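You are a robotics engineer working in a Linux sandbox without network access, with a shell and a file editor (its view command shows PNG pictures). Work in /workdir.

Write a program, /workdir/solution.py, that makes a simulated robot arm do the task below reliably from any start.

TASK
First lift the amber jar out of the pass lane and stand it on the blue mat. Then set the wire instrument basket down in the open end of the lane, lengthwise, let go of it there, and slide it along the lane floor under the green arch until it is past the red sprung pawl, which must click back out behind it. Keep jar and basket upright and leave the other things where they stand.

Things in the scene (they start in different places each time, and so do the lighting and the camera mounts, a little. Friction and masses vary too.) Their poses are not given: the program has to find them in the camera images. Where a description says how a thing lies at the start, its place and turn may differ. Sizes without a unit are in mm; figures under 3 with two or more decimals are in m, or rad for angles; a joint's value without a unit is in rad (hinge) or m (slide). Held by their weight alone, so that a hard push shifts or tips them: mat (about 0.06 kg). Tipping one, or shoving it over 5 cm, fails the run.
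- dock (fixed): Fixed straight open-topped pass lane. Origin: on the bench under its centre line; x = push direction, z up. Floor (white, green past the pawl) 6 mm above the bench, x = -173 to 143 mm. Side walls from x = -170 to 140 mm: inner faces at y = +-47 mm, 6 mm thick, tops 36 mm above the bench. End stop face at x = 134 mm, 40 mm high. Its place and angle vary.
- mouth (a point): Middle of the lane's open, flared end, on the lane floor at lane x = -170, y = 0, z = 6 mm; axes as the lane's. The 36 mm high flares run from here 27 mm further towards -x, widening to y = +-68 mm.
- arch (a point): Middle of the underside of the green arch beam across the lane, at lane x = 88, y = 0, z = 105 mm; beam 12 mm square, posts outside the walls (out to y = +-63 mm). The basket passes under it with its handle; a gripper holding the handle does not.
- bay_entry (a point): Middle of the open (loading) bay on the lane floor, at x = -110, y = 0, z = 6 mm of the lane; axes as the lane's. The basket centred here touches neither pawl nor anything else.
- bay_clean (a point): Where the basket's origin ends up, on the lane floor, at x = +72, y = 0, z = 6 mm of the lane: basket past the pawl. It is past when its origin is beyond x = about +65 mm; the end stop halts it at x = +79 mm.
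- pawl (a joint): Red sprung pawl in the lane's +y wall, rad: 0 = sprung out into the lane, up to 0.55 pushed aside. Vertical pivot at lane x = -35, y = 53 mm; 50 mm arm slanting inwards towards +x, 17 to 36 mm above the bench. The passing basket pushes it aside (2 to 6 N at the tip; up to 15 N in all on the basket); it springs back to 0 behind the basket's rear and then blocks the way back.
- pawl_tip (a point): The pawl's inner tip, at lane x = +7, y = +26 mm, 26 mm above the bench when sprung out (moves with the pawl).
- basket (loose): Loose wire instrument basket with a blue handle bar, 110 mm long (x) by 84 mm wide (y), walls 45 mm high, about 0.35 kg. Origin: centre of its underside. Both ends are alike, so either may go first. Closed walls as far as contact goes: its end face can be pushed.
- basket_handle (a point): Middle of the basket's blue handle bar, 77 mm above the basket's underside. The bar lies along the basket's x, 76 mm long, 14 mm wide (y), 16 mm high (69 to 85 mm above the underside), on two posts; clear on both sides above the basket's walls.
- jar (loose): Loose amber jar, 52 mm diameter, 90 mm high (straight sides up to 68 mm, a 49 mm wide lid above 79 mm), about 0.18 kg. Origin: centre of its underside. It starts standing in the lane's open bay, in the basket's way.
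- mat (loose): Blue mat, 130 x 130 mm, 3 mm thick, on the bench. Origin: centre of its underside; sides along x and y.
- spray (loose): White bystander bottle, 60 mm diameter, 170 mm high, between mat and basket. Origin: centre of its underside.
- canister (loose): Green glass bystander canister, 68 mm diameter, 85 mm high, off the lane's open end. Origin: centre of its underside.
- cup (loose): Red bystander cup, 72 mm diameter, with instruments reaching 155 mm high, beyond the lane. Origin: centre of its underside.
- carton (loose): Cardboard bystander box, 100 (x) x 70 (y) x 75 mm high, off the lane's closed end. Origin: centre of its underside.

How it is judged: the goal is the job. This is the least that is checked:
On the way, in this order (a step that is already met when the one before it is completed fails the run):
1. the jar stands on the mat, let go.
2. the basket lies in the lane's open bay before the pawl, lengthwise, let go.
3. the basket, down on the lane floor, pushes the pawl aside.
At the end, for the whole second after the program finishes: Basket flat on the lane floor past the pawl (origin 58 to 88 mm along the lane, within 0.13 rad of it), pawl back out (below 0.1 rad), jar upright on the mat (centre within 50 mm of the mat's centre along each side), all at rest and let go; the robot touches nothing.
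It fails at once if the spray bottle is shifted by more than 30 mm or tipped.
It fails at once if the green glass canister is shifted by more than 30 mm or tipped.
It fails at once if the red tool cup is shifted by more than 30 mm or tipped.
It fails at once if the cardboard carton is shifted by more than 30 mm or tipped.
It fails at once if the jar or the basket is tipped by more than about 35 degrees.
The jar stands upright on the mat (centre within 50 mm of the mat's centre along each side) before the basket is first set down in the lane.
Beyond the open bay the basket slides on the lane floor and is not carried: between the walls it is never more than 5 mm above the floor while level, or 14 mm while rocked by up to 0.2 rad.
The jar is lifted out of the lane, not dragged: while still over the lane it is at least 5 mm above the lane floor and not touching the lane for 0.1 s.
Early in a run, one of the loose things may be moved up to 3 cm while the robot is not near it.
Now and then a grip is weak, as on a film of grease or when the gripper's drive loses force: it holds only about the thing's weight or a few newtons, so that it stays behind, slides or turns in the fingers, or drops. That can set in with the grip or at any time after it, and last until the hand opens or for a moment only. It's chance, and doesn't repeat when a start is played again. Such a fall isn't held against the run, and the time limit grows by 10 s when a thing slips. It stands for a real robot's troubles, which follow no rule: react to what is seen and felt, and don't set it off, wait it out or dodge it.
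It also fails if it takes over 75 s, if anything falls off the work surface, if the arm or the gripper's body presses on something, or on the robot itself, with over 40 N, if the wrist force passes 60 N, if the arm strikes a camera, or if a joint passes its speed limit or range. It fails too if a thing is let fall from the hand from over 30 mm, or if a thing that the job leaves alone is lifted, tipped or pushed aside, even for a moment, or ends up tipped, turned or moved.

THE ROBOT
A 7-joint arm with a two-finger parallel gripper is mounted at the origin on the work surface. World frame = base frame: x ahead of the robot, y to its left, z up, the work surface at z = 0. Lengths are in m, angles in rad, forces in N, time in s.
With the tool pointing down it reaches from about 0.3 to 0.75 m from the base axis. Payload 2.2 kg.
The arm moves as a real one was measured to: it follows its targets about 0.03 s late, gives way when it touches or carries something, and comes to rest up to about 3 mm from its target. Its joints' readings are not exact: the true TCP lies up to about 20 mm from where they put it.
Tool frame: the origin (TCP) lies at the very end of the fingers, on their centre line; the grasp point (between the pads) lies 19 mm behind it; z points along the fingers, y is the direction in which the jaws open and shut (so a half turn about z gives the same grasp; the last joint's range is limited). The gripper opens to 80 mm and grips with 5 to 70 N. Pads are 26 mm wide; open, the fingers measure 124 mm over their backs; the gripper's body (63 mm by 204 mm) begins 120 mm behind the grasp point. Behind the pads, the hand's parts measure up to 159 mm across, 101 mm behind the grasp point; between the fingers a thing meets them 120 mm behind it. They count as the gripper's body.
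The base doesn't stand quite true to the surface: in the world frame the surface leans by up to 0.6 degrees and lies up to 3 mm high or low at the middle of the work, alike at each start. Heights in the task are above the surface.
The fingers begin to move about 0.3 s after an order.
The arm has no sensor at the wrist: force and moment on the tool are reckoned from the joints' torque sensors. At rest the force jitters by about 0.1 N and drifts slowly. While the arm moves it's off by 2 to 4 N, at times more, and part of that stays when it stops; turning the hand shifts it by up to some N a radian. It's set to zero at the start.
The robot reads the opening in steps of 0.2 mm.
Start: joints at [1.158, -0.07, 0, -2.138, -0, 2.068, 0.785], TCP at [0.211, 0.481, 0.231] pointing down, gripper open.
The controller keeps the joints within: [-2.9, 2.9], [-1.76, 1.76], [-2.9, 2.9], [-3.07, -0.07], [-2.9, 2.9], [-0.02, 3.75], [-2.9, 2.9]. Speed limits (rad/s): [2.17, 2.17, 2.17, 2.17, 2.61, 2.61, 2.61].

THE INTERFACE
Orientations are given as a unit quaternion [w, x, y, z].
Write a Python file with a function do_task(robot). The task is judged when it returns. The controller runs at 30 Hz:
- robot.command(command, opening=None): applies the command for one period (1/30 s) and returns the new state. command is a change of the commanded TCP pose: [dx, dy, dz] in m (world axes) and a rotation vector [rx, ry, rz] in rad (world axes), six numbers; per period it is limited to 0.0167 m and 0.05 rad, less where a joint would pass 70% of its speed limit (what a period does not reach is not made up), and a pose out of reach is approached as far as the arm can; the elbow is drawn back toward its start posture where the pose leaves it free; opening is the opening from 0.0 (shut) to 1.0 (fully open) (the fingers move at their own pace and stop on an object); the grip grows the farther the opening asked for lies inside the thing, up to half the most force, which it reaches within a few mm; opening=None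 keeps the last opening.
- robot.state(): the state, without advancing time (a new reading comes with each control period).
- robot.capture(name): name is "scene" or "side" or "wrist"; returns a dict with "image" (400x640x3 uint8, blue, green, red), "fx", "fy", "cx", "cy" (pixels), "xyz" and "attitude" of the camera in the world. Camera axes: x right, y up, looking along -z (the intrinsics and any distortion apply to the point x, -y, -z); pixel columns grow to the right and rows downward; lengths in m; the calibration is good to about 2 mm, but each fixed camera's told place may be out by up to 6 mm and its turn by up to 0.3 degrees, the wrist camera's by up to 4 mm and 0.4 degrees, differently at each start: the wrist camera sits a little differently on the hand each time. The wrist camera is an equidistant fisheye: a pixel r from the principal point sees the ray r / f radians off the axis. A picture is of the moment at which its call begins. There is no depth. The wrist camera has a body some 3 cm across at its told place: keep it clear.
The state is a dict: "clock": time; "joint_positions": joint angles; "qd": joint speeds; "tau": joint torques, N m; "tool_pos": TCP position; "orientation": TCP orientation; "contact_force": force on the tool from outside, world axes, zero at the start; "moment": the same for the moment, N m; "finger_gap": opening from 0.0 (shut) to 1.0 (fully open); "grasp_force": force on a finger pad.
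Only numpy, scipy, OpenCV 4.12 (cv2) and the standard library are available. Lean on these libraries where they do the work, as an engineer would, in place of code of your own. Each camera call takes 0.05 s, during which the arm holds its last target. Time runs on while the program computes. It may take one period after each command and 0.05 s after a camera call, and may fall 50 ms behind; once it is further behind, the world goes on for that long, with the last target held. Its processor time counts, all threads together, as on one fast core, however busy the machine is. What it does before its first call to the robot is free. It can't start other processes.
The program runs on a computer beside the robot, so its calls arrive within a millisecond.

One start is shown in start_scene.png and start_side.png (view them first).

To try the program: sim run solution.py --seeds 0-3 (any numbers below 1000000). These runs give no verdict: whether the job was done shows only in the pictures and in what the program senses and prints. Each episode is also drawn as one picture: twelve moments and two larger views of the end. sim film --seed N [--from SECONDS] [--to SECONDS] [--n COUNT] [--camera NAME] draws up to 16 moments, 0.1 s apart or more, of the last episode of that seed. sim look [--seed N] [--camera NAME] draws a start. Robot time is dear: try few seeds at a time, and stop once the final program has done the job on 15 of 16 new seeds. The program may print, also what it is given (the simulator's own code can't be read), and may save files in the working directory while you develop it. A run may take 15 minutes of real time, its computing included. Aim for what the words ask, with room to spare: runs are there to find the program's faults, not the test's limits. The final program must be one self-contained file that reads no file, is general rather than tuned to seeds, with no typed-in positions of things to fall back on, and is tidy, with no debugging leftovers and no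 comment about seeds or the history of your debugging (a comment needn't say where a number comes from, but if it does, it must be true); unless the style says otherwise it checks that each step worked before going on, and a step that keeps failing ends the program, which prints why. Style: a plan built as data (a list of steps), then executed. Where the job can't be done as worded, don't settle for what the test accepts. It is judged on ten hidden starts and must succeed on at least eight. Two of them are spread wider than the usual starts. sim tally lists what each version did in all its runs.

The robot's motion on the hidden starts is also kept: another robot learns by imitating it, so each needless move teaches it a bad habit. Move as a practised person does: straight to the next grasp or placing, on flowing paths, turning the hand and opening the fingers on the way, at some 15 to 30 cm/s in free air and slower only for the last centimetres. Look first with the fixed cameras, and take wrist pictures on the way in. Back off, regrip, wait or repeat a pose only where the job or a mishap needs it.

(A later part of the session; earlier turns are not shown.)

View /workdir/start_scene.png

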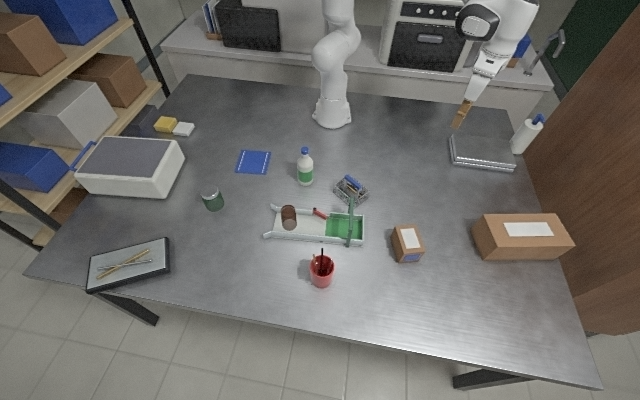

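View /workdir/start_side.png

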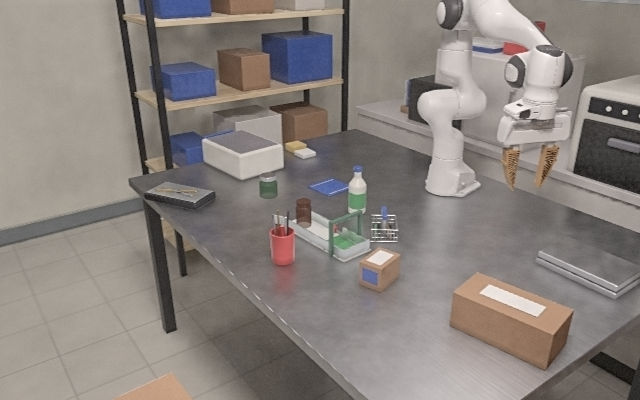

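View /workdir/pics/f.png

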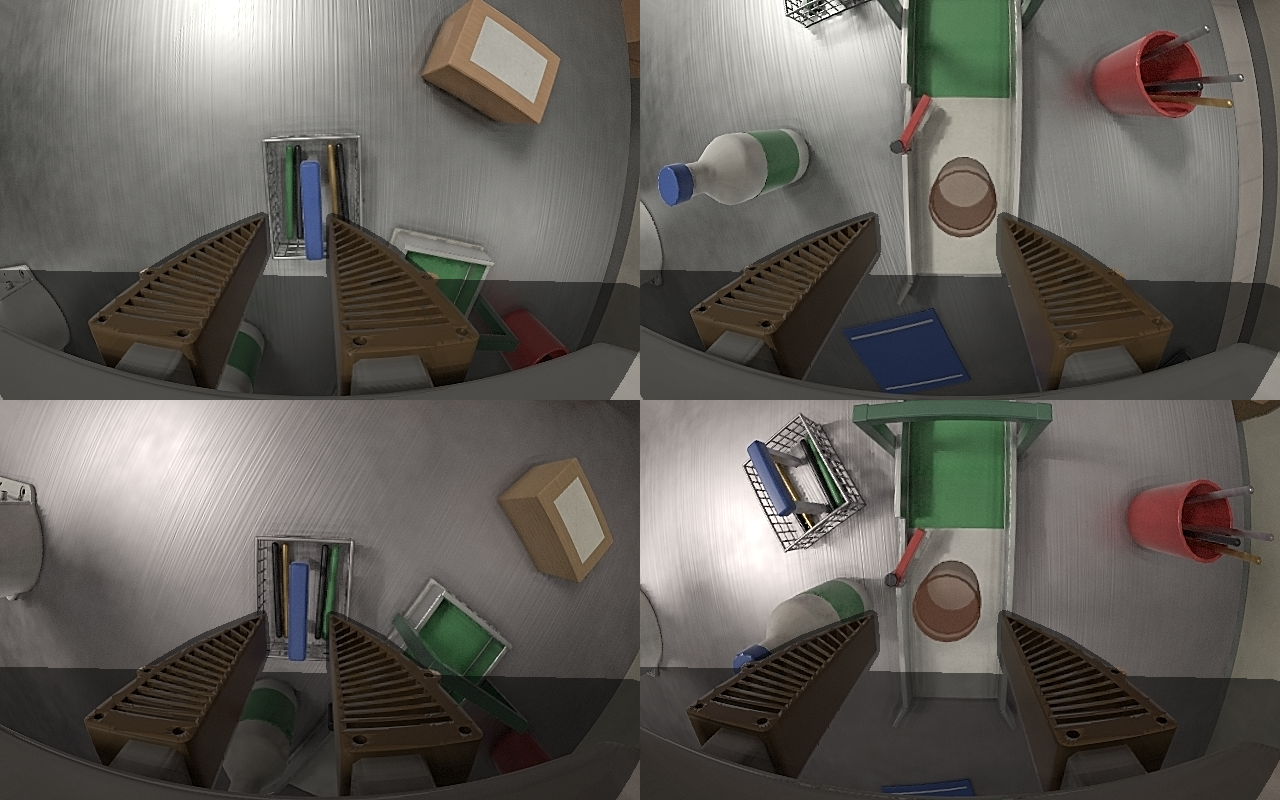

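```bash
cd /workdir; export OPENBLAS_NUM_THREADS=1; cat > dev/ed.py <<'E'
class Ed:
    def __init__(s,f='/workdir/solution.py'): s.f=f; s.s=open(f).read()
    def rep(s,a,b):
        assert s.s.count(a)==1,(s.s.count(a),a)
        s.s=s.s.replace(a,b)
    def between(s,a,b,new):
        assert s.s.count(a)==1,(s.s.count(a),a)
        i=s.s.index(a); j=s.s.index(b,i); s.s=s.s[:i]+new+s.s[j:]
    def save(s): open(s.f,'w').write(s.s)
E
PYTHONPATH=dev python3 - <<'E'
from ed import Ed
e=Ed()
e.rep('HAND_BODY = box((-32, 32), (-102, 102), (-150, -139), GREY)[:, :3]','BODY_EDGE = np.linspace(mm(18, -130, -139), mm(18, 130, -139), 27)   # of the gripper, as the wrist camera sees it')
e.s=e.s.replace('view.hide(self.pose.world(HAND_BODY))','view.hide_below(self.pose.world(BODY_EDGE))')
e.rep('''    def outline(self''','''    def hide_below(self, points):
        """Leave out the part of the picture under a line that crosses it."""
        line = np.int32(self.project(points))
        cv2.fillPoly(self.clear, [np.vstack([line, line[::-1] + np.int32([0, len(self.clear)])])], 0)

    def outline(self''')
e.rep('return ndimage.map_coordinates(self.clear, [pixels[..., 1], pixels[..., 0]], order=0) > 0',
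'''if not pixels.size:
            return np.zeros(pixels.shape[:-1], bool)
        table = np.float32(pixels).reshape(len(pixels), -1, 2)
        return cv2.remap(self.clear, table, None, cv2.INTER_NEAREST).reshape(pixels.shape[:-1]) > 0''')
e.between("        p = np.float32(self.pose.local","    def read",'''        x, y, z = np.float32(self.pose.rot.T @ points.reshape(-1, 3).T - (self.pose.pos @ self.pose.rot)[:, None])
        if self.fisheye:
            off_axis = np.sqrt(x * x + y * y) + 1e-12
            scale = np.arctan2(off_axis, z) / off_axis
        else:
            scale = 1 / z
        pixels = [centre + focal * scale * value for centre, focal, value in zip(self.principal, self.focal, (x, y))]
        return np.stack(pixels, -1).reshape(*points.shape[:-1], 2)

''')
e.rep("box((-173, -172.9), (-40, 40), (5.9, 6), GREY),","""box((-173, -172.9), (-42, 42), (5.9, 6), GREY, 4),
                        box((10, 10.1), (-42, 24), (5.9, 6), GREY, 4),""")
e.between("def measure_lane","\n\n# ----",'''def measure_lane(guess, view):
    """The lane's pose, height included, from a wrist picture; returns match and pose."""
    _, pose = search(LANE.sparse(), guess, [view], square(0.035, 5 * MM), ticks(0.14, 0.07))
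    _, pose = settle(LANE, pose, [view])
    # The walls mirror the floor and show as several parallel edges. The right ones are picked by
    # trying heights along the line of sight, each with small shifts and turns.
    sight = view.pose.pos - pose.world(mm(10, 0, 6))
    axes = np.array([pose.rot[:, 1], sight / sight[2]])
    offsets = np.array(list(product(ticks(4 * MM, MM), ticks(0.024, 3 * MM)))) @ axes
    _, pose = search(LANE.sparse(), pose, [view], offsets, ticks(0.04, 0.008), sharpness)
    pose = refine(LANE, pose, [view], (0.005, 0.005, 0.002, 0, 0, 0.01), (1.5, 1.5))
    return match(LANE, pose, [view])[0], pose
''')
e.save()
e=Ed('dev/t6.py')
e.rep("        if i in(1,4)","""        if i in (3,4,5):
            sight=v.pose.pos-p.world(mm(10,0,6)); print('    ',[int(search(LANE,p,[v],np.outer(ticks(.004,.001),p.rot[:,1])+z*sight/sight[2],ticks(.016,.008),sharpness)[0]) for z in ticks(.024,.003)])
        if i in(1,4)""")
e.save()
E
python3 dev/t6.py
```

```text
0.288260741 [-0.00246637 -0.00246442  0.0005946 ]
0.7880334805118284 3.489348388020164 0.0069936929999999675
0 0.53 [598.1  22.2  -8.8] 72.57 0.035 [ 0.71 -0.03 -0.29 -2.11 -0.01  2.09 -0.36] -0.36
1 0.35 [638.3   6.8 -18. ] 74.49 0.035 [ 0.6   0.1  -0.18 -2.23  0.03  2.33 -0.38] -0.36
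2 0.36 [616.4  29.2   3.5] 75.05 0.029 [ 0.53 -0.02 -0.11 -2.11 -0.    2.09 -0.14] -0.13
3 0.54 [604.6  31.8   9.1] 76.67 0.030 [ 0.16  0.08 -0.25 -1.99  0.02  2.07 -0.66] -0.64
     [167, 170, 170, 163, 164, 177, 196, 220, 228, 215, 187, 182, 179, 188, 191, 179, 144]
4 0.5 [598.9  32.1   8.8] 76.84 0.030 [ 0.08  0.18 -0.17 -2.1   0.04  2.28 -0.67] -0.64
     [129, 126, 134, 140, 131, 126, 126, 127, 147, 131, 141, 128, 119, 125, 114, 109, 106]
5 0.56 [604.2  30.4   9.4] 76.74 0.033 [-0.03  0.15 -0.12 -2.11  0.03  2.26 -0.73] -0.71
     [117, 122, 128, 130, 124, 118, 121, 132, 139, 128, 117, 111, 114, 114, 110, 101, 100]
6 0.0 [547.1 -25.7  23.7] 68.55 0.032 [-0.36  0.02 -0.19 -2.29  0.01  2.3  -1.11] -1.11
0.25580513800000015 [-0.00195979 -0.00076019  0.00297155]
0.7078147166160341 3.201862245803001 0.006094643000000177
0 0.39 [567.3  89.9   4.6] 90.29 0.033 [ 0.75 -0.3  -0.37 -2.39 -0.13  2.1  -0.84] -0.95
1 0.33 [587.6  92.5   0.4] 78.15 0.029 [ 0.6  -0.14 -0.25 -2.52 -0.05  2.38 -0.91] -0.95
2 0.44 [571.2  90.5   9.2] 86.04 0.029 [ 0.46 -0.28 -0.1  -2.39 -0.03  2.11 -0.35] -0.37
3 0.48 [572.6  89.1   8.5] 86.26 0.029 [ 0.26  0.05 -0.2  -2.03  0.01  2.08 -0.68] -0.67
     [164, 162, 162, 157, 161, 175, 188, 221, 228, 214, 186, 186, 176, 172, 160, 156, 150]
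4 0.52 [572.1  88.3   8.5] 86.19 0.029 [ 0.2   0.15 -0.14 -2.14  0.03  2.29 -0.69] -0.67
     [136, 141, 152, 148, 148, 139, 150, 183, 192, 162, 142, 143, 142, 133, 119, 110, 108]
5 0.61 [572.5  86.9   9. ] 86.14 0.033 [ 0.06  0.11 -0.12 -2.17  0.02  2.28 -0.81] -0.8
     [121, 121, 126, 127, 118, 112, 120, 132, 137, 122, 112, 107, 107, 111, 106, 100, 97]
6 0.0 [519.5  30.5  18.1] 73.37 0.031 [-0.34  0.27 -0.17 -1.95  0.06  2.22 -1.28] -1.24
```

```bash
cd /workdir; export OPENBLAS_NUM_THREADS=1; PYTHONPATH=dev python3 - <<'E'
from ed import Ed
e=Ed()
e.rep("                        PAWL.edges]),","""                        *(prism(np.multiply(FLARE_CORNERS, (1, side)), (35.9, 36), GREY, 4) for side in (-1, 1)),
                        prism(PAWL_CORNERS, (17, 36), GREY, 3),
                        PAWL.edges]),""")
e.rep("PAWL = Model(prism([(-29.6, 46.4), (6.8, 25.4), (9.8, 30.6), (-26.6, 51.6)], ","""FLARE_CORNERS = [(-170, 47), (-197, 68), (-193.3, 72.7), (-166.3, 51.7)]
PAWL_CORNERS = [(-29.6, 46.4), (6.8, 25.4), (9.8, 30.6), (-26.6, 51.6)]
PAWL = Model(prism(PAWL_CORNERS, """)
e.save()
E
cat > dev/tail.py <<'E'


import pickle as _pk, glob as _gl, traceback as _tb, time as _tm
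np.set_printoptions(suppress=True,legacy='1.25',linewidth=200,precision=1)
_do=do_task
class _Rec:
    def __init__(s,r): s.r=r; s.log=[]; s.caps=[]; s.job=None; s.tag=''
    def state(s): return s.r.state()
    def command(s,c,opening=None):
        st=s.r.command(c,opening); s.log.append((s.tag,np.array(c),opening,st,s.job.arm.target.pos+c[:3])); return st
    def capture(s,n):
        st=s.r.state(); c=s.r.capture(n); j=s.job
        s.caps.append(dict(tag=s.tag,name=n,state=st,shot=c,things={k:(p.pos,p.rot) for k,p in j.things.items()},err=(j.arm.camera_error.pos,j.arm.camera_error.rot))); return c
def _wrap(rec,name,show):
    f=getattr(Job,name)
    def g(self,*a):
        r=f(self,*a); print('  %.2f'%rec.r.state()['clock'],name,*show(self,a,r)); return r
    setattr(Job,name,g)
def do_task(robot):
    rec=_Rec(robot)
    #HOOK
    i0=Job.__init__
    def init(s,r): i0(s,r); rec.job=s
    Job.__init__=init
    P=lambda p:'%s %.1f'%(p.pos*1000,np.degrees(p.yaw))
    _wrap(rec,'see_lane',lambda s,a,r:(P(s.things['lane']),'%.2f'%match(LANE,s.things['lane'],[a[0]])[0],'off',s.offset*1000))
    _wrap(rec,'see',lambda s,a,r:(a[0],r,P(s.things[a[0]]),'%.2f'%match(MODELS[a[0]],s.things[a[0]],[a[1]])[0],'lane',s.things['lane'].local(s.things[a[0]].pos)*1000))
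    _wrap(rec,'see_in_hand',lambda s,a,r:(s.in_hand.pos*1000,'%.2f'%match(MODELS[a[0]],s.arm.pose@s.in_hand,[a[1]])[0],'gap %.1f F %.1f'%(s.arm.gap*1000,s.arm.state['grasp_force'])))
    def act(st):
        def f(j,*a):
            rec.tag=st.title; print('%.2f'%rec.r.state()['clock'],st.title); st.action(j,*a)
        return f
    PLAN[:]=[Step(s.title,act(s),s.check,s.args,s.back) for s in PLAN]
    try: _do(rec)
    except Exception: print(_tb.format_exc())
    finally: _pk.dump(dict(log=rec.log,caps=rec.caps),open('/workdir/data/run_SEED.pkl','wb'))
E
cat > dev/go.sh <<'E'
cd /workdir
for s in "$@"; do (cat solution.py; sed "s/SEED/last/" dev/tail.py) > dev/logged.py; rm -f data/run_last.pkl; sim run dev/logged.py --seeds $s | tee data/out_$s.txt; mv data/run_last.pkl data/run_$s.pkl; done
E
bash dev/go.sh 0
```

```text
seed 0: ran (18.52 s, 0.26 s of it while the program computed)
  peaks (forces smoothed over 0.04 s; joint_speed as a share of its limit): {'wrist_N': 7.11, 'joint_speed': 0.39}
  printed:
    0.00 find the things
    0.41 grasp the jar
      2.73 see_lane [604.2  32.8   7.6] 76.8 0.49 off [9.4 9.7 7.6]
      2.73 see jar True [589.5 -40.1  13.6] 0.0 0.54 lane [-74.3  -2.5   6. ]
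      3.31 see jar True [589.4 -39.5  13.6] 0.0 0.56 lane [-73.8  -2.3   6. ]
    4.24 stand the jar on the mat
      4.56 see_in_hand [-1.7 -0.3 43.4] 0.53 gap 48.8 F 35.0
      5.84 see_in_hand [-1.7 -0.3 43.4] 0.25 gap 47.5 F 35.0
      5.84 see mat True [ 465.8 -254.     7.6] 7.1 0.74 lane [-310.8   69.     0. ]
      7.22 see jar True [ 464.7 -254.3    7.6] 74.2 0.38 lane [-311.4   69.9   -0. ]
    7.22 grasp the basket
      9.38 see basket True [498.4 224.5   7.6] 92.0 0.78 lane [162.3 146.8  -0. ]
      9.66 see basket True [498.9 223.9   7.6] 91.2 0.77 lane [161.9 146.2  -0. ]
    10.53 set the basket in the open bay
      10.84 see_in_hand [-1.3 -0.6 61.1] 0.63 gap 10.9 F 35.0
      12.32 see_in_hand [-2.  -0.9 62.6] 0.57 gap 10.9 F 35.0
      12.32 see_lane [604.1  30.9   7.8] 76.7 0.57 off [9.4 9.7 7.6]
      13.91 see basket True [579.3 -74.7  13.8] 76.0 0.75 lane [-108.5   -0.2    6. ]
    13.91 push the basket past the pawl
      17.23 see basket True [625.2 105.1  13.8] 75.4 0.65 lane [77.1 -3.5  6. ]
    Done: the jar stands on the mat and the basket is latched behind the pawl.
seed 0 drawn, picture: /workdir/pics/film_11_0.png
1 run
```

View /workdir/pics/film_11_0.png

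```bash
cd /workdir; python3 -c "import matplotlib" ; cat > dev/show.py <<'E'
import sys,pickle,cv2,numpy as np
s=sys.argv[1]; d=pickle.load(open(f'data/run_{s}.pkl','rb'))
I=[]
for c in d['caps']:
    if c['name']=='wrist':
        im=c['shot']['image'].copy(); cv2.putText(im,'%.2f'%c['state']['clock'],(5,20),0,.7,(0,255,255),2); I.append(im)
I=I[:18]
while len(I)%3: I.append(I[0]*0)
cv2.imwrite('pics/w.png',np.vstack([np.hstack(I[i:i+3]) for i in range(0,len(I),3)]))
L=d['log']; t=np.array([l[3]['clock'] for l in L]); P=np.array([l[3]['tool_pos'] for l in L]); T=np.array([l[4] for l in L])
F=np.array([l[3]['contact_force'] for l in L]); v=np.r_[0,np.linalg.norm(np.diff(P,axis=0),axis=1)/np.diff(t)]
def plot(Y,lo,hi,step,name):
    im=np.full((240,1900,3),255,np.uint8); X=lambda t:40+t/(L[-1][3]['clock'])*1850; y=lambda v:235-(v-lo)/(hi-lo)*230
    for k in range(int(t[-1])+1): cv2.line(im,(int(X(k)),0),(int(X(k)),240),(220,)*3); cv2.putText(im,str(k),(int(X(k)),236),0,.4,(0,0,0))
    for k in np.arange(lo,hi,step): cv2.line(im,(0,int(y(k))),(1900,int(y(k))),(220,)*3); cv2.putText(im,str(k),(0,int(y(k))),0,.4,(0,0,0))
    for a,c in zip(Y,((0,0,255),(0,160,0),(255,0,0))): cv2.polylines(im,[np.int32(np.c_[X(t),y(a)])],False,c,1,cv2.LINE_AA)
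    cv2.putText(im,name,(50,15),0,.5,(0,0,0)); return im
cv2.imwrite('pics/p.png',np.vstack([plot([v*1000,P[:,2]*1000],0,350,50,'speed, z'),plot(F.T,-15,15,5,'force'),plot(((P-T)*1000).T,-6,6,2,'reading-target'),plot([np.array([l[3]['finger_gap']*80 for l in L]),np.array([l[3]['grasp_force'] for l in L])],0,85,10,'gap, grip')]))
E
python3 dev/show.py 0
```

View /workdir/pics/w.png

View /workdir/pics/p.png

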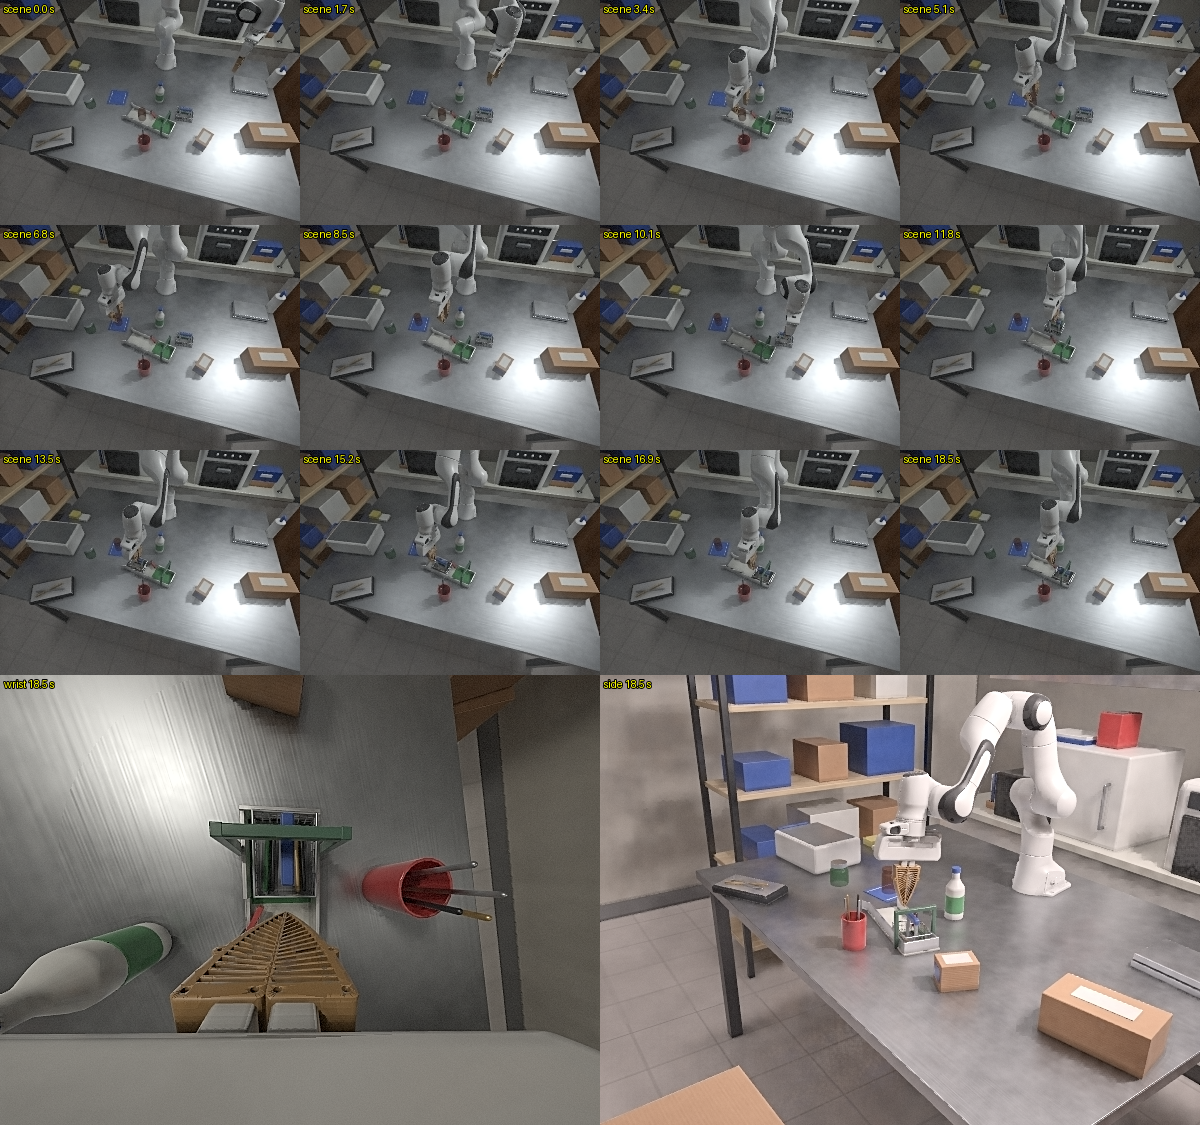

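```text
Traceback (most recent call last):
  File "<string>", line 1, in <module>
    import matplotlib
ModuleNotFoundError: No module named 'matplotlib'
```

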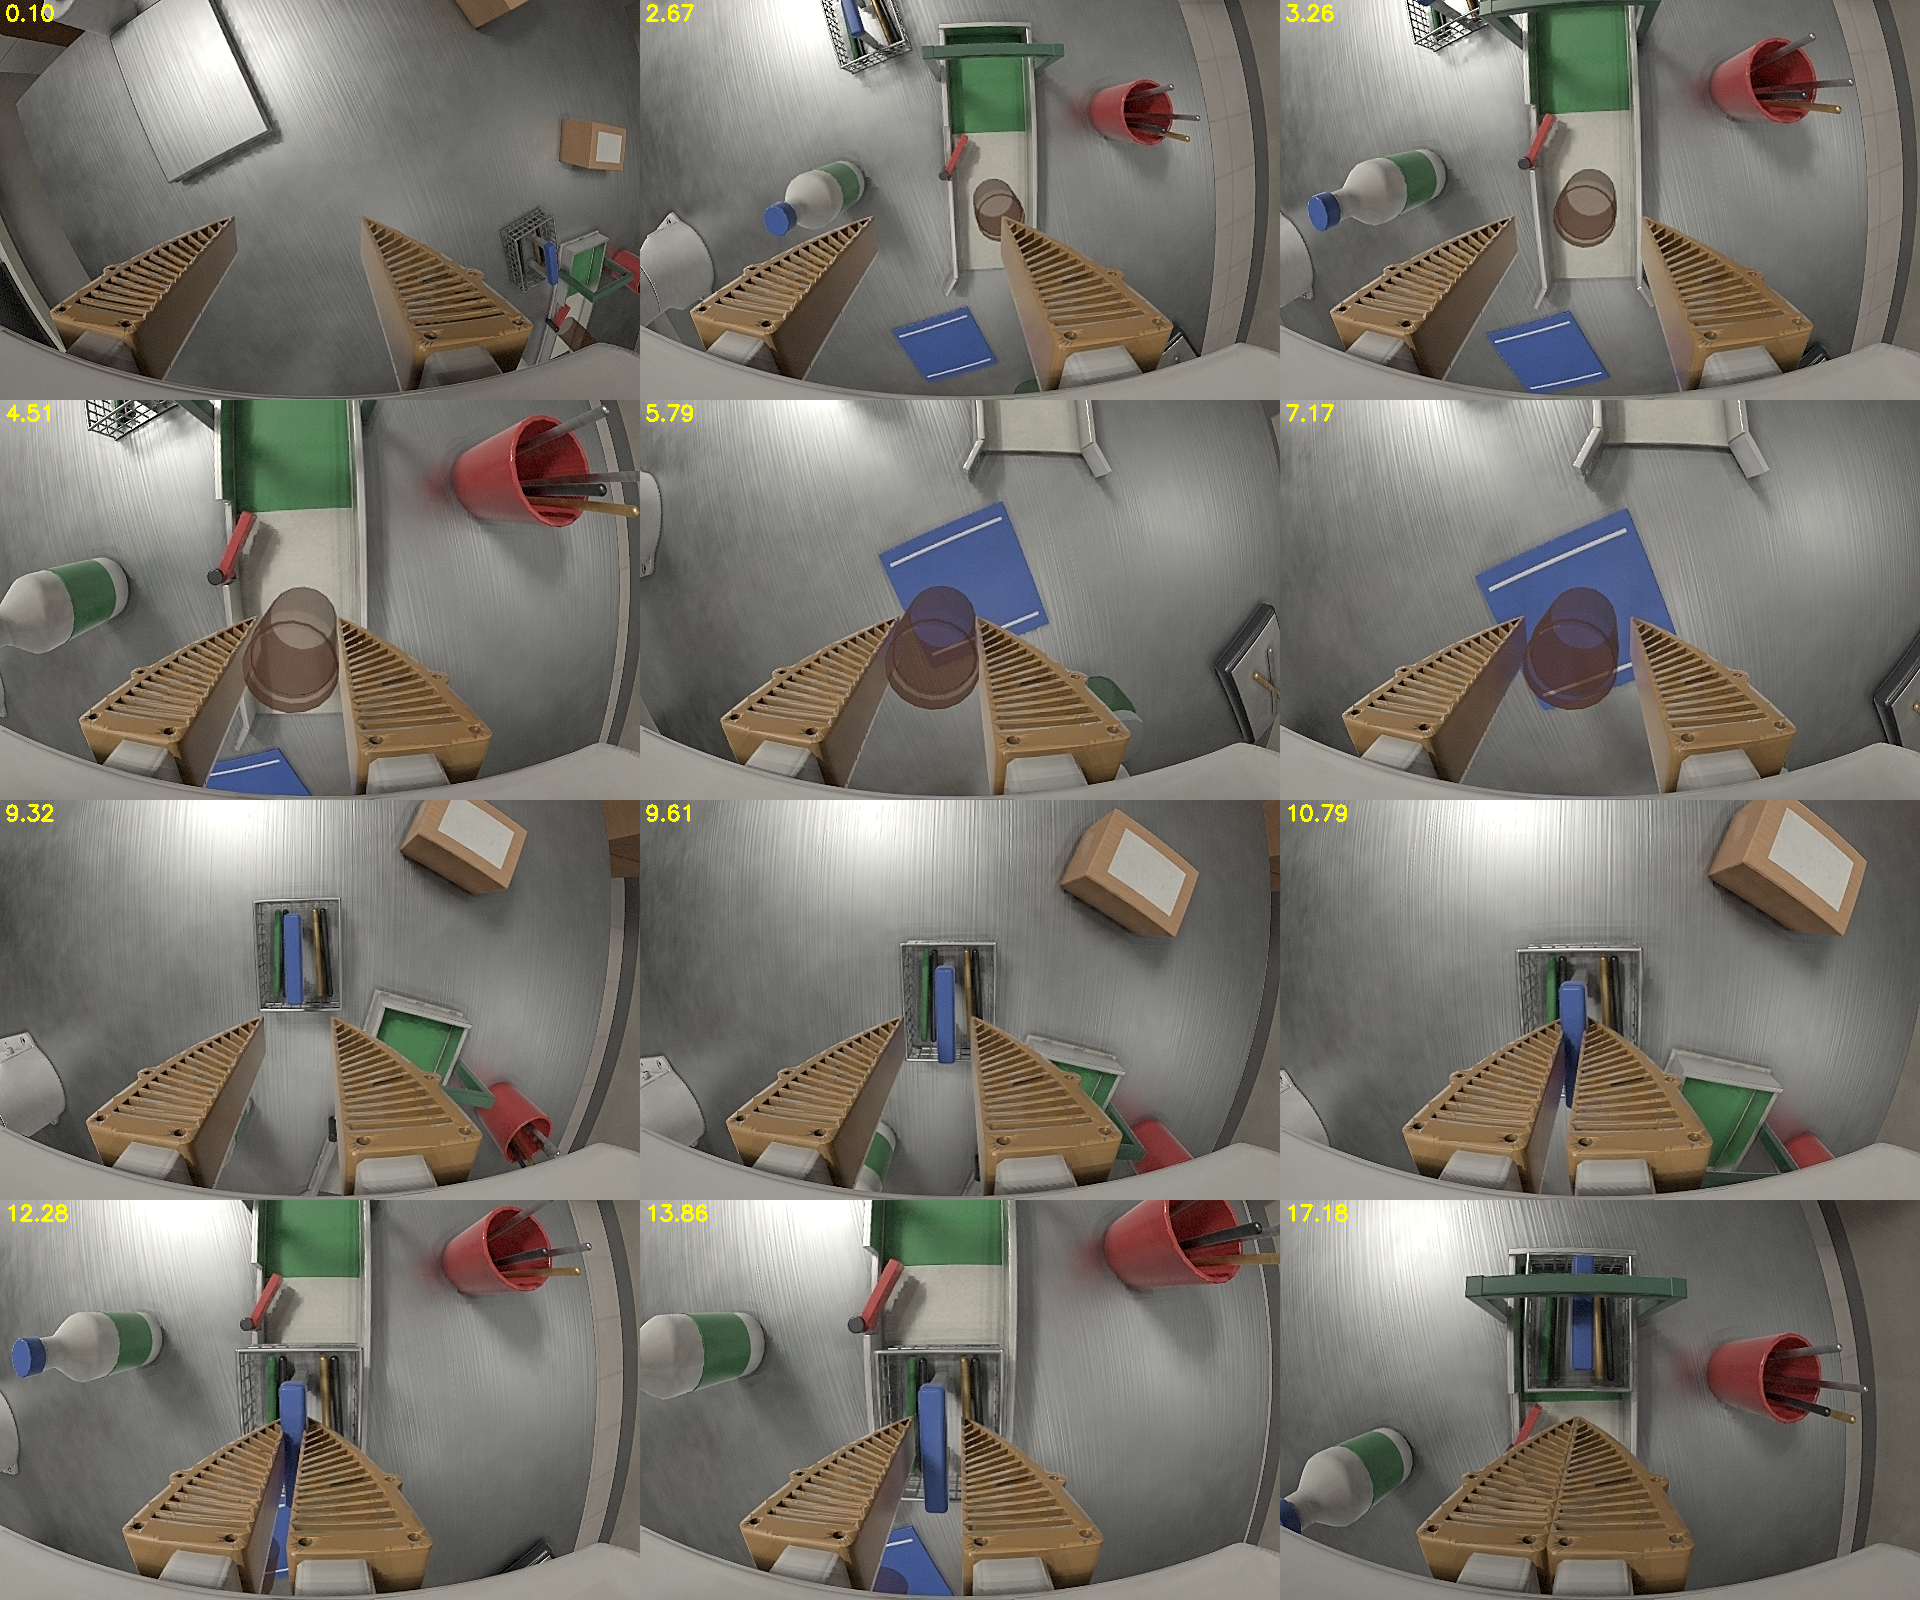

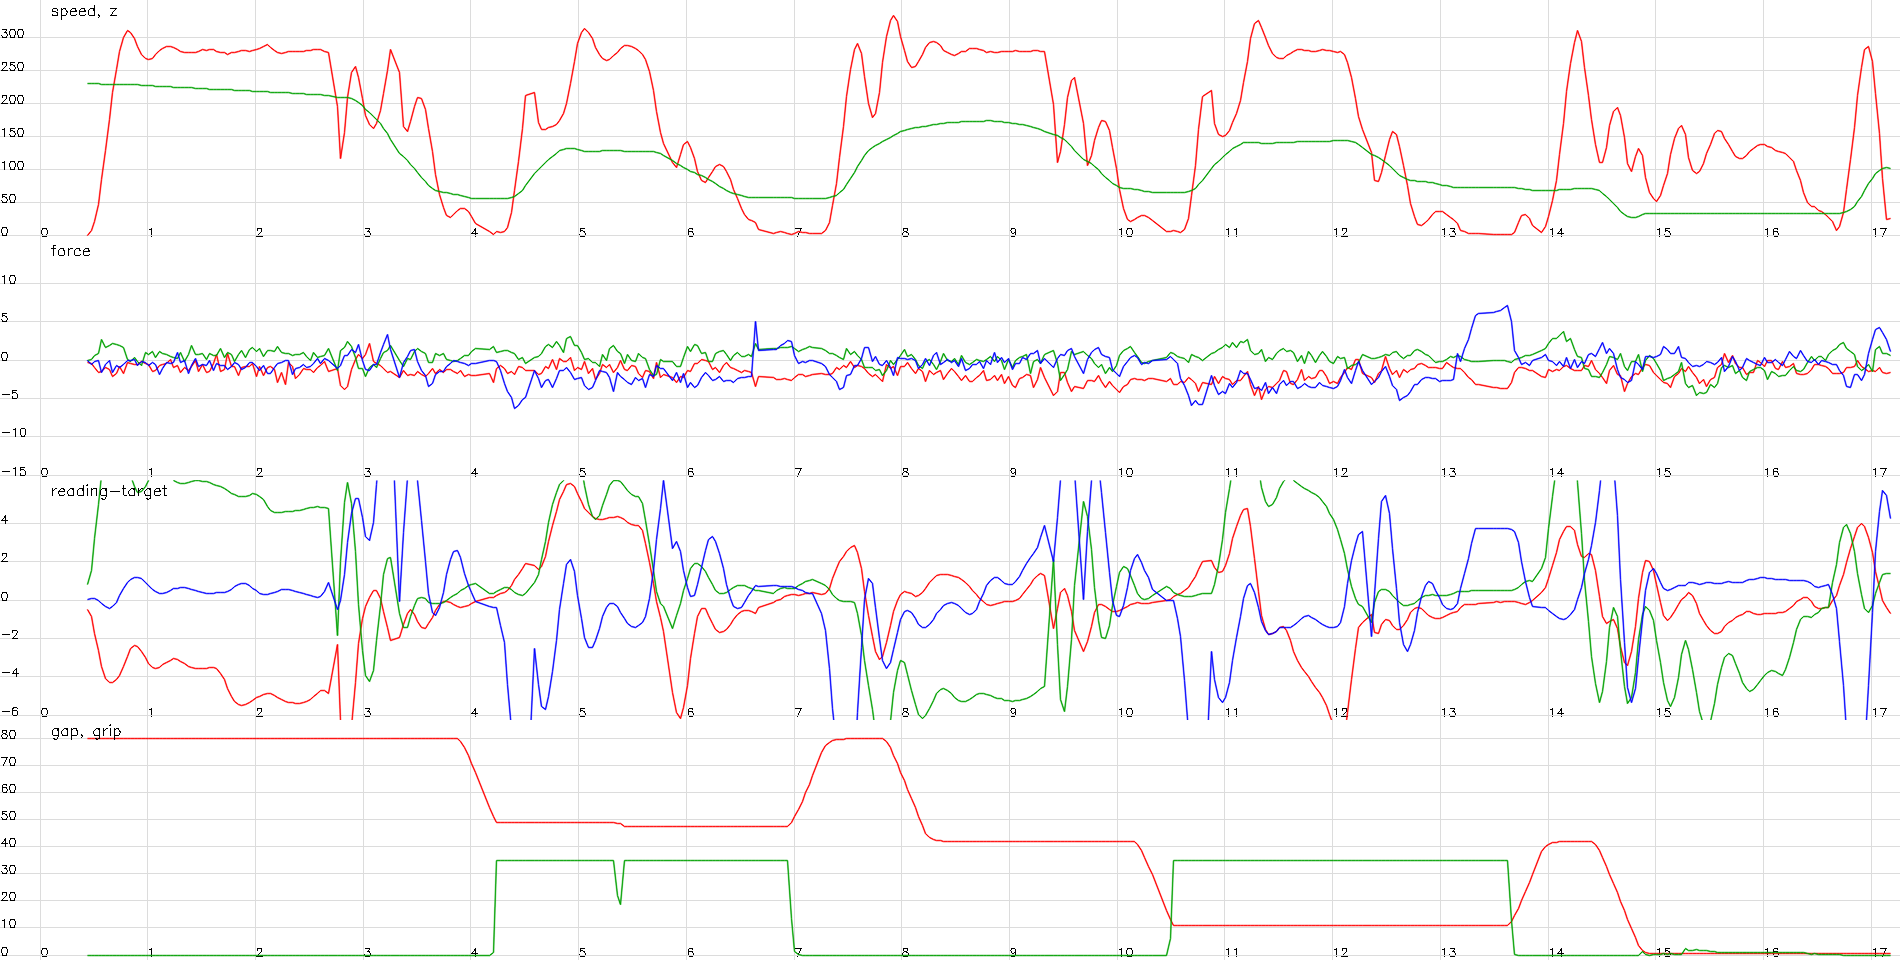

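```bash
cd /workdir; export OPENBLAS_NUM_THREADS=1; PYTHONPATH=dev python3 - <<'E'
from ed import Ed
e=Ed()
e.between("        self.colours = np.maximum([","    def project",'''        # Red may go negative: the clear jar shows on the mat only as less blue.
        self.colours = [np.maximum(b - np.maximum(g, r), 0), np.maximum(g - np.maximum(b, r), 0),
                        r - np.maximum(b, g), np.maximum(r - b, 0) / 2, (b + g + r) / 6]

''')
e.rep("        total += (seen * np.maximum(inner - outer, 0) / (inner + MIN_CONTRAST)).sum(1)\n",
"        fall = np.maximum(inner - outer, 0)\n        total += (seen * fall / (fall + np.maximum(outer, 0) + MIN_CONTRAST)).sum(1)\n")
e.rep('Hold(*mm(42, 90, 52, 80), 1.8), "basket": Hold(*mm(57, 85, 14, 42), 3.4)','Hold(*mm(42, 90, 49, 80), 1.8), "basket": Hold(*mm(55, 85, 11, 42), 3.4)')
e.rep("width: float     # between the fingers","width: float     # finger gap as read with the pads squeezed on it")
e.rep("box((-38, 38), (-7, 7), (69, 85), BLUE, 3), mm(0, 0, 77), np.pi),","box((-37.6, 37.6), (-6.8, 6.8), (70, 84), BLUE, 3), mm(0, 0, 77), np.pi),   # its rounded handle")
e.rep("CRUISE, CREEP = 0.28","CRUISE, CREEP = 0.27")
e.rep("ACCELERATION = 0.9 ","ACCELERATION = 0.7 ")
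e.rep("TURN_RATE = 1.2 ","TURN_RATE = 1.0 ")
e.rep("""        if not stopped:
            self.put_back(name)
        else:
            self.release(name)
""","""        if not stopped:
            self.put_back(name)
            return
        if self.hanging_height() > 10 * MM:
            self.see_in_hand(name, arm.wrist_view())
        if self.hanging_height() > 10 * MM:
            raise StepFailed(f"the {name} met something {self.hanging_height() / MM:.0f} mm up")
        self.release(name)
""")
e.rep("""        arm, thing = self.arm, self.arm.pose @ self.in_hand
        down = max(thing.pos[2] - self.resting(thing).pos[2], 0) + OVERSHOOT
""","""        arm, down = self.arm, self.hanging_height() + OVERSHOOT
""")
e.rep("    def touch_sensor(","""    def hanging_height(self):
        thing = self.arm.pose @ self.in_hand
        return max(thing.pos[2] - self.resting(thing).pos[2], 0.0)

    def touch_sensor(""")
e.rep("            index -= step.back\n","            if job.in_hand is None:\n                index -= step.back\n")
e.rep("taken up again if this one fails","taken up again if this one fails empty-handed")
e.save()
E
bash dev/go.sh 4 5 6 7
```

```text
seed 4: ran (20.18 s, 0.25 s of it while the program computed)
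  peaks (forces smoothed over 0.04 s; joint_speed as a share of its limit): {'wrist_N': 7.38, 'joint_speed': 0.61}
  printed:
    0.00 find the things
    0.40 grasp the jar
      3.12 see_lane [642.7 -28.6   9.5] 78.5 0.49 off [-0.1 14.6  9.5]
      3.12 see jar True [ 626.9 -108.8   15.5] 0.0 0.56 lane [-81.7  -0.4   6. ]
      3.77 see jar True [ 626.4 -108.7   15.5] 0.0 0.55 lane [-81.7   0.1   6. ]
    4.70 stand the jar on the mat
      5.05 see_in_hand [-1.9  0.4 43.6] 0.48 gap 48.8 F 35.0
      6.67 see_in_hand [-2.3  0.  44.6] 0.74 gap 48.8 F 35.0
      6.67 see mat True [478.2 176.2   9.5] 14.5 0.67 lane [168. 202.   0.]
      8.28 see jar True [478.9 177.7   9.5] 71.1 0.80 lane [169.6 201.6  -0. ]
    8.28 grasp the basket
      10.60 see basket True [ 383.2 -264.1    9.5] 143.5 0.67 lane [-282.4  207.5   -0. ]
      10.92 see basket True [ 382.5 -265.1    9.5] 143.1 0.75 lane [-283.5  208.    -0. ]
    11.85 set the basket in the open bay
      12.20 see_in_hand [-0.7 -0.4 62.7] 0.56 gap 11.6 F 35.0
      13.82 see_in_hand [-1.5 -0.3 60.9] 0.58 gap 11.6 F 35.0
      13.82 see_lane [642.3 -30.8   9.5] 78.5 0.59 off [-0.1 14.6  9.5]
      15.33 see basket True [ 620.5 -138.2   15.5] 77.1 0.68 lane [-109.7   -0.1    6. ]
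    15.33 push the basket past the pawl
      18.88 see basket True [660.5  44.1  15.5] 80.2 0.58 lane [77.  -2.9  6. ]
    Done: the jar stands on the mat and the basket is latched behind the pawl.
seed 4 drawn, picture: /workdir/pics/film_12_4.png
1 run
seed 5: ran (21.83 s, 0.33 s of it while the program computed)
  peaks (forces smoothed over 0.04 s; joint_speed as a share of its limit): {'wrist_N': 14.84, 'joint_speed': 0.59}
  printed:
    0.00 find the things
    0.48 grasp the jar
      2.77 see_lane [557.8 119.   10. ] 83.7 0.56 off [27.   7.3 10. ]
      2.77 see jar True [547.  -11.9  16. ] 0.0 0.63 lane [-131.2   -3.7    6. ]
      3.38 see jar True [546.6 -12.8  16. ] 0.0 0.64 lane [-132.2   -3.5    6. ]
    4.35 stand the jar on the mat
      4.70 see_in_hand [-1.6 -0.4 49.4] 0.58 gap 48.6 F 35.0
      6.48 see_in_hand [-2.  -0.7 49.9] 0.73 gap 48.6 F 35.0
      6.48 see mat True [332.8 306.   10. ] 12.0 0.70 lane [161.1 244.2   0. ]
      8.60 see jar True [333.1 309.2  10. ] 137.6 0.76 lane [164.4 244.3   0. ]
    8.60 grasp the basket
      11.72 see basket True [ 484.6 -354.4   10. ] 144.1 0.77 lane [-478.6   20.7   -0. ]
      12.03 see basket True [ 484.5 -354.4   10. ] 144.0 0.77 lane [-478.5   20.8   -0. ]
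    12.97 set the basket in the open bay
      13.32 see_in_hand [-0.9  0.2 60. ] 0.63 gap 11.6 F 35.0
      15.07 see_in_hand [-1.  -0.1 60.6] 0.63 gap 11.6 F 35.0
      15.07 see_lane [558.5 115.3  10. ] 83.7 0.56 off [27.   7.3 10. ]
      17.12 see basket True [548.    7.4  16. ] 82.4 0.75 lane [-108.3   -1.4    6. ]
    17.12 push the basket past the pawl
      20.53 see basket True [571.1 191.2  16. ] 84.4 0.61 lane [76.9 -4.1  6. ]
    Done: the jar stands on the mat and the basket is latched behind the pawl.
seed 5 drawn, picture: /workdir/pics/film_13_5.png
1 run
seed 6: ran (19.25 s, 0.25 s of it while the program computed)
  peaks (forces smoothed over 0.04 s; joint_speed as a share of its limit): {'wrist_N': 6.28, 'joint_speed': 0.48}
  printed:
    0.00 find the things
    0.40 grasp the jar
      2.55 see_lane [571.9  89.9   7.6] 86.2 0.50 off [2.3 9.7 7.6]
      2.55 see jar True [566.   44.3  13.6] 0.0 0.69 lane [-45.9   2.9   6. ]
      3.17 see jar True [566.1  42.8  13.6] 0.0 0.65 lane [-47.4   2.7   6. ]
    4.13 stand the jar on the mat
      4.48 see_in_hand [-1.4  0.2 42.8] 0.61 gap 48.6 F 35.0
      6.13 see_in_hand [-1.4  0.1 43.2] 0.73 gap 48.6 F 35.0
      6.13 see mat True [ 518.3 -303.5    7.6] 9.8 0.71 lane [-396.1   27.3    0. ]
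      7.45 see jar True [ 517.8 -302.3    7.6] 39.9 0.81 lane [-395.   28.   -0.]
    7.45 grasp the basket
      9.87 see basket True [420.4 158.9   7.6] 117.3 0.76 lane [ 58.8 155.8  -0. ]
      10.12 see basket True [420.5 158.5   7.6] 116.4 0.75 lane [ 58.3 155.7  -0. ]
    11.05 set the basket in the open bay
      11.40 see_in_hand [-1.3  0.1 57.3] 0.61 gap 11.6 F 35.0
      12.95 see_in_hand [-2.5 -0.3 61.2] 0.62 gap 11.6 F 35.0
      12.95 see_lane [572.3  87.5   7.9] 86.1 0.59 off [2.3 9.7 7.6]
      14.43 see basket True [564.7 -21.5  13.9] 85.1 0.72 lane [-109.3    0.2    6. ]
    14.43 push the basket past the pawl
      17.95 see basket True [580.7 163.2  13.9] 86.5 0.59 lane [76.1 -3.3  6. ]
    Done: the jar stands on the mat and the basket is latched behind the pawl.
seed 6 drawn, picture: /workdir/pics/film_14_6.png
1 run
seed 7: ran (20.86 s, 0.29 s of it while the program computed)
  peaks (forces smoothed over 0.04 s; joint_speed as a share of its limit): {'wrist_N': 15.63, 'joint_speed': 0.51}
  printed:
    0.00 find the things
    0.44 grasp the jar
      2.86 see_lane [555.4  21.8   8.7] 82.4 0.48 off [7.4 8.1 8.7]
      2.86 see jar True [533.5 -66.6  14.7] 0.0 0.54 lane [-90.6  10.    6. ]
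      3.48 see jar True [532.1 -68.2  14.7] 0.0 0.57 lane [-92.3  11.2   6. ]
    4.44 stand the jar on the mat
      4.79 see_in_hand [-0.8 -0.1 45.9] 0.53 gap 48.8 F 35.0
      6.64 see_in_hand [-1.1 -0.6 46.2] 0.74 gap 48.8 F 35.0
      6.64 see mat True [416.3 296.3   8.7] 0.7 0.74 lane [253.7 174.1   0. ]
      8.16 see jar True [417.4 297.6   8.7] 80.3 0.82 lane [255.2 173.2   0. ]
    8.16 grasp the basket
      10.91 see basket True [ 518.7 -283.5    8.7] 158.2 0.71 lane [-307.5   -3.9    0. ]
      11.22 see basket True [ 517.3 -283.6    8.7] 156.5 0.79 lane [-307.8   -2.6    0. ]
    12.16 set the basket in the open bay
      12.51 see_in_hand [-0.1 -0.6 61.5] 0.61 gap 11.6 F 35.0
      14.16 see_in_hand [-0.4 -0.7 61. ] 0.58 gap 11.6 F 35.0
      14.16 see_lane [555.1  19.    8.4] 82.4 0.58 off [7.4 8.1 8.7]
      16.18 see basket True [542.1 -87.8  14.4] 82.6 0.75 lane [-107.6   -1.3    6. ]
    16.18 push the basket past the pawl
      19.56 see basket True [568.8  95.2  14.4] 82.3 0.66 lane [77.4 -3.5  6. ]
    Done: the jar stands on the mat and the basket is latched behind the pawl.
seed 7 drawn, picture: /workdir/pics/film_15_7.png
1 run
```

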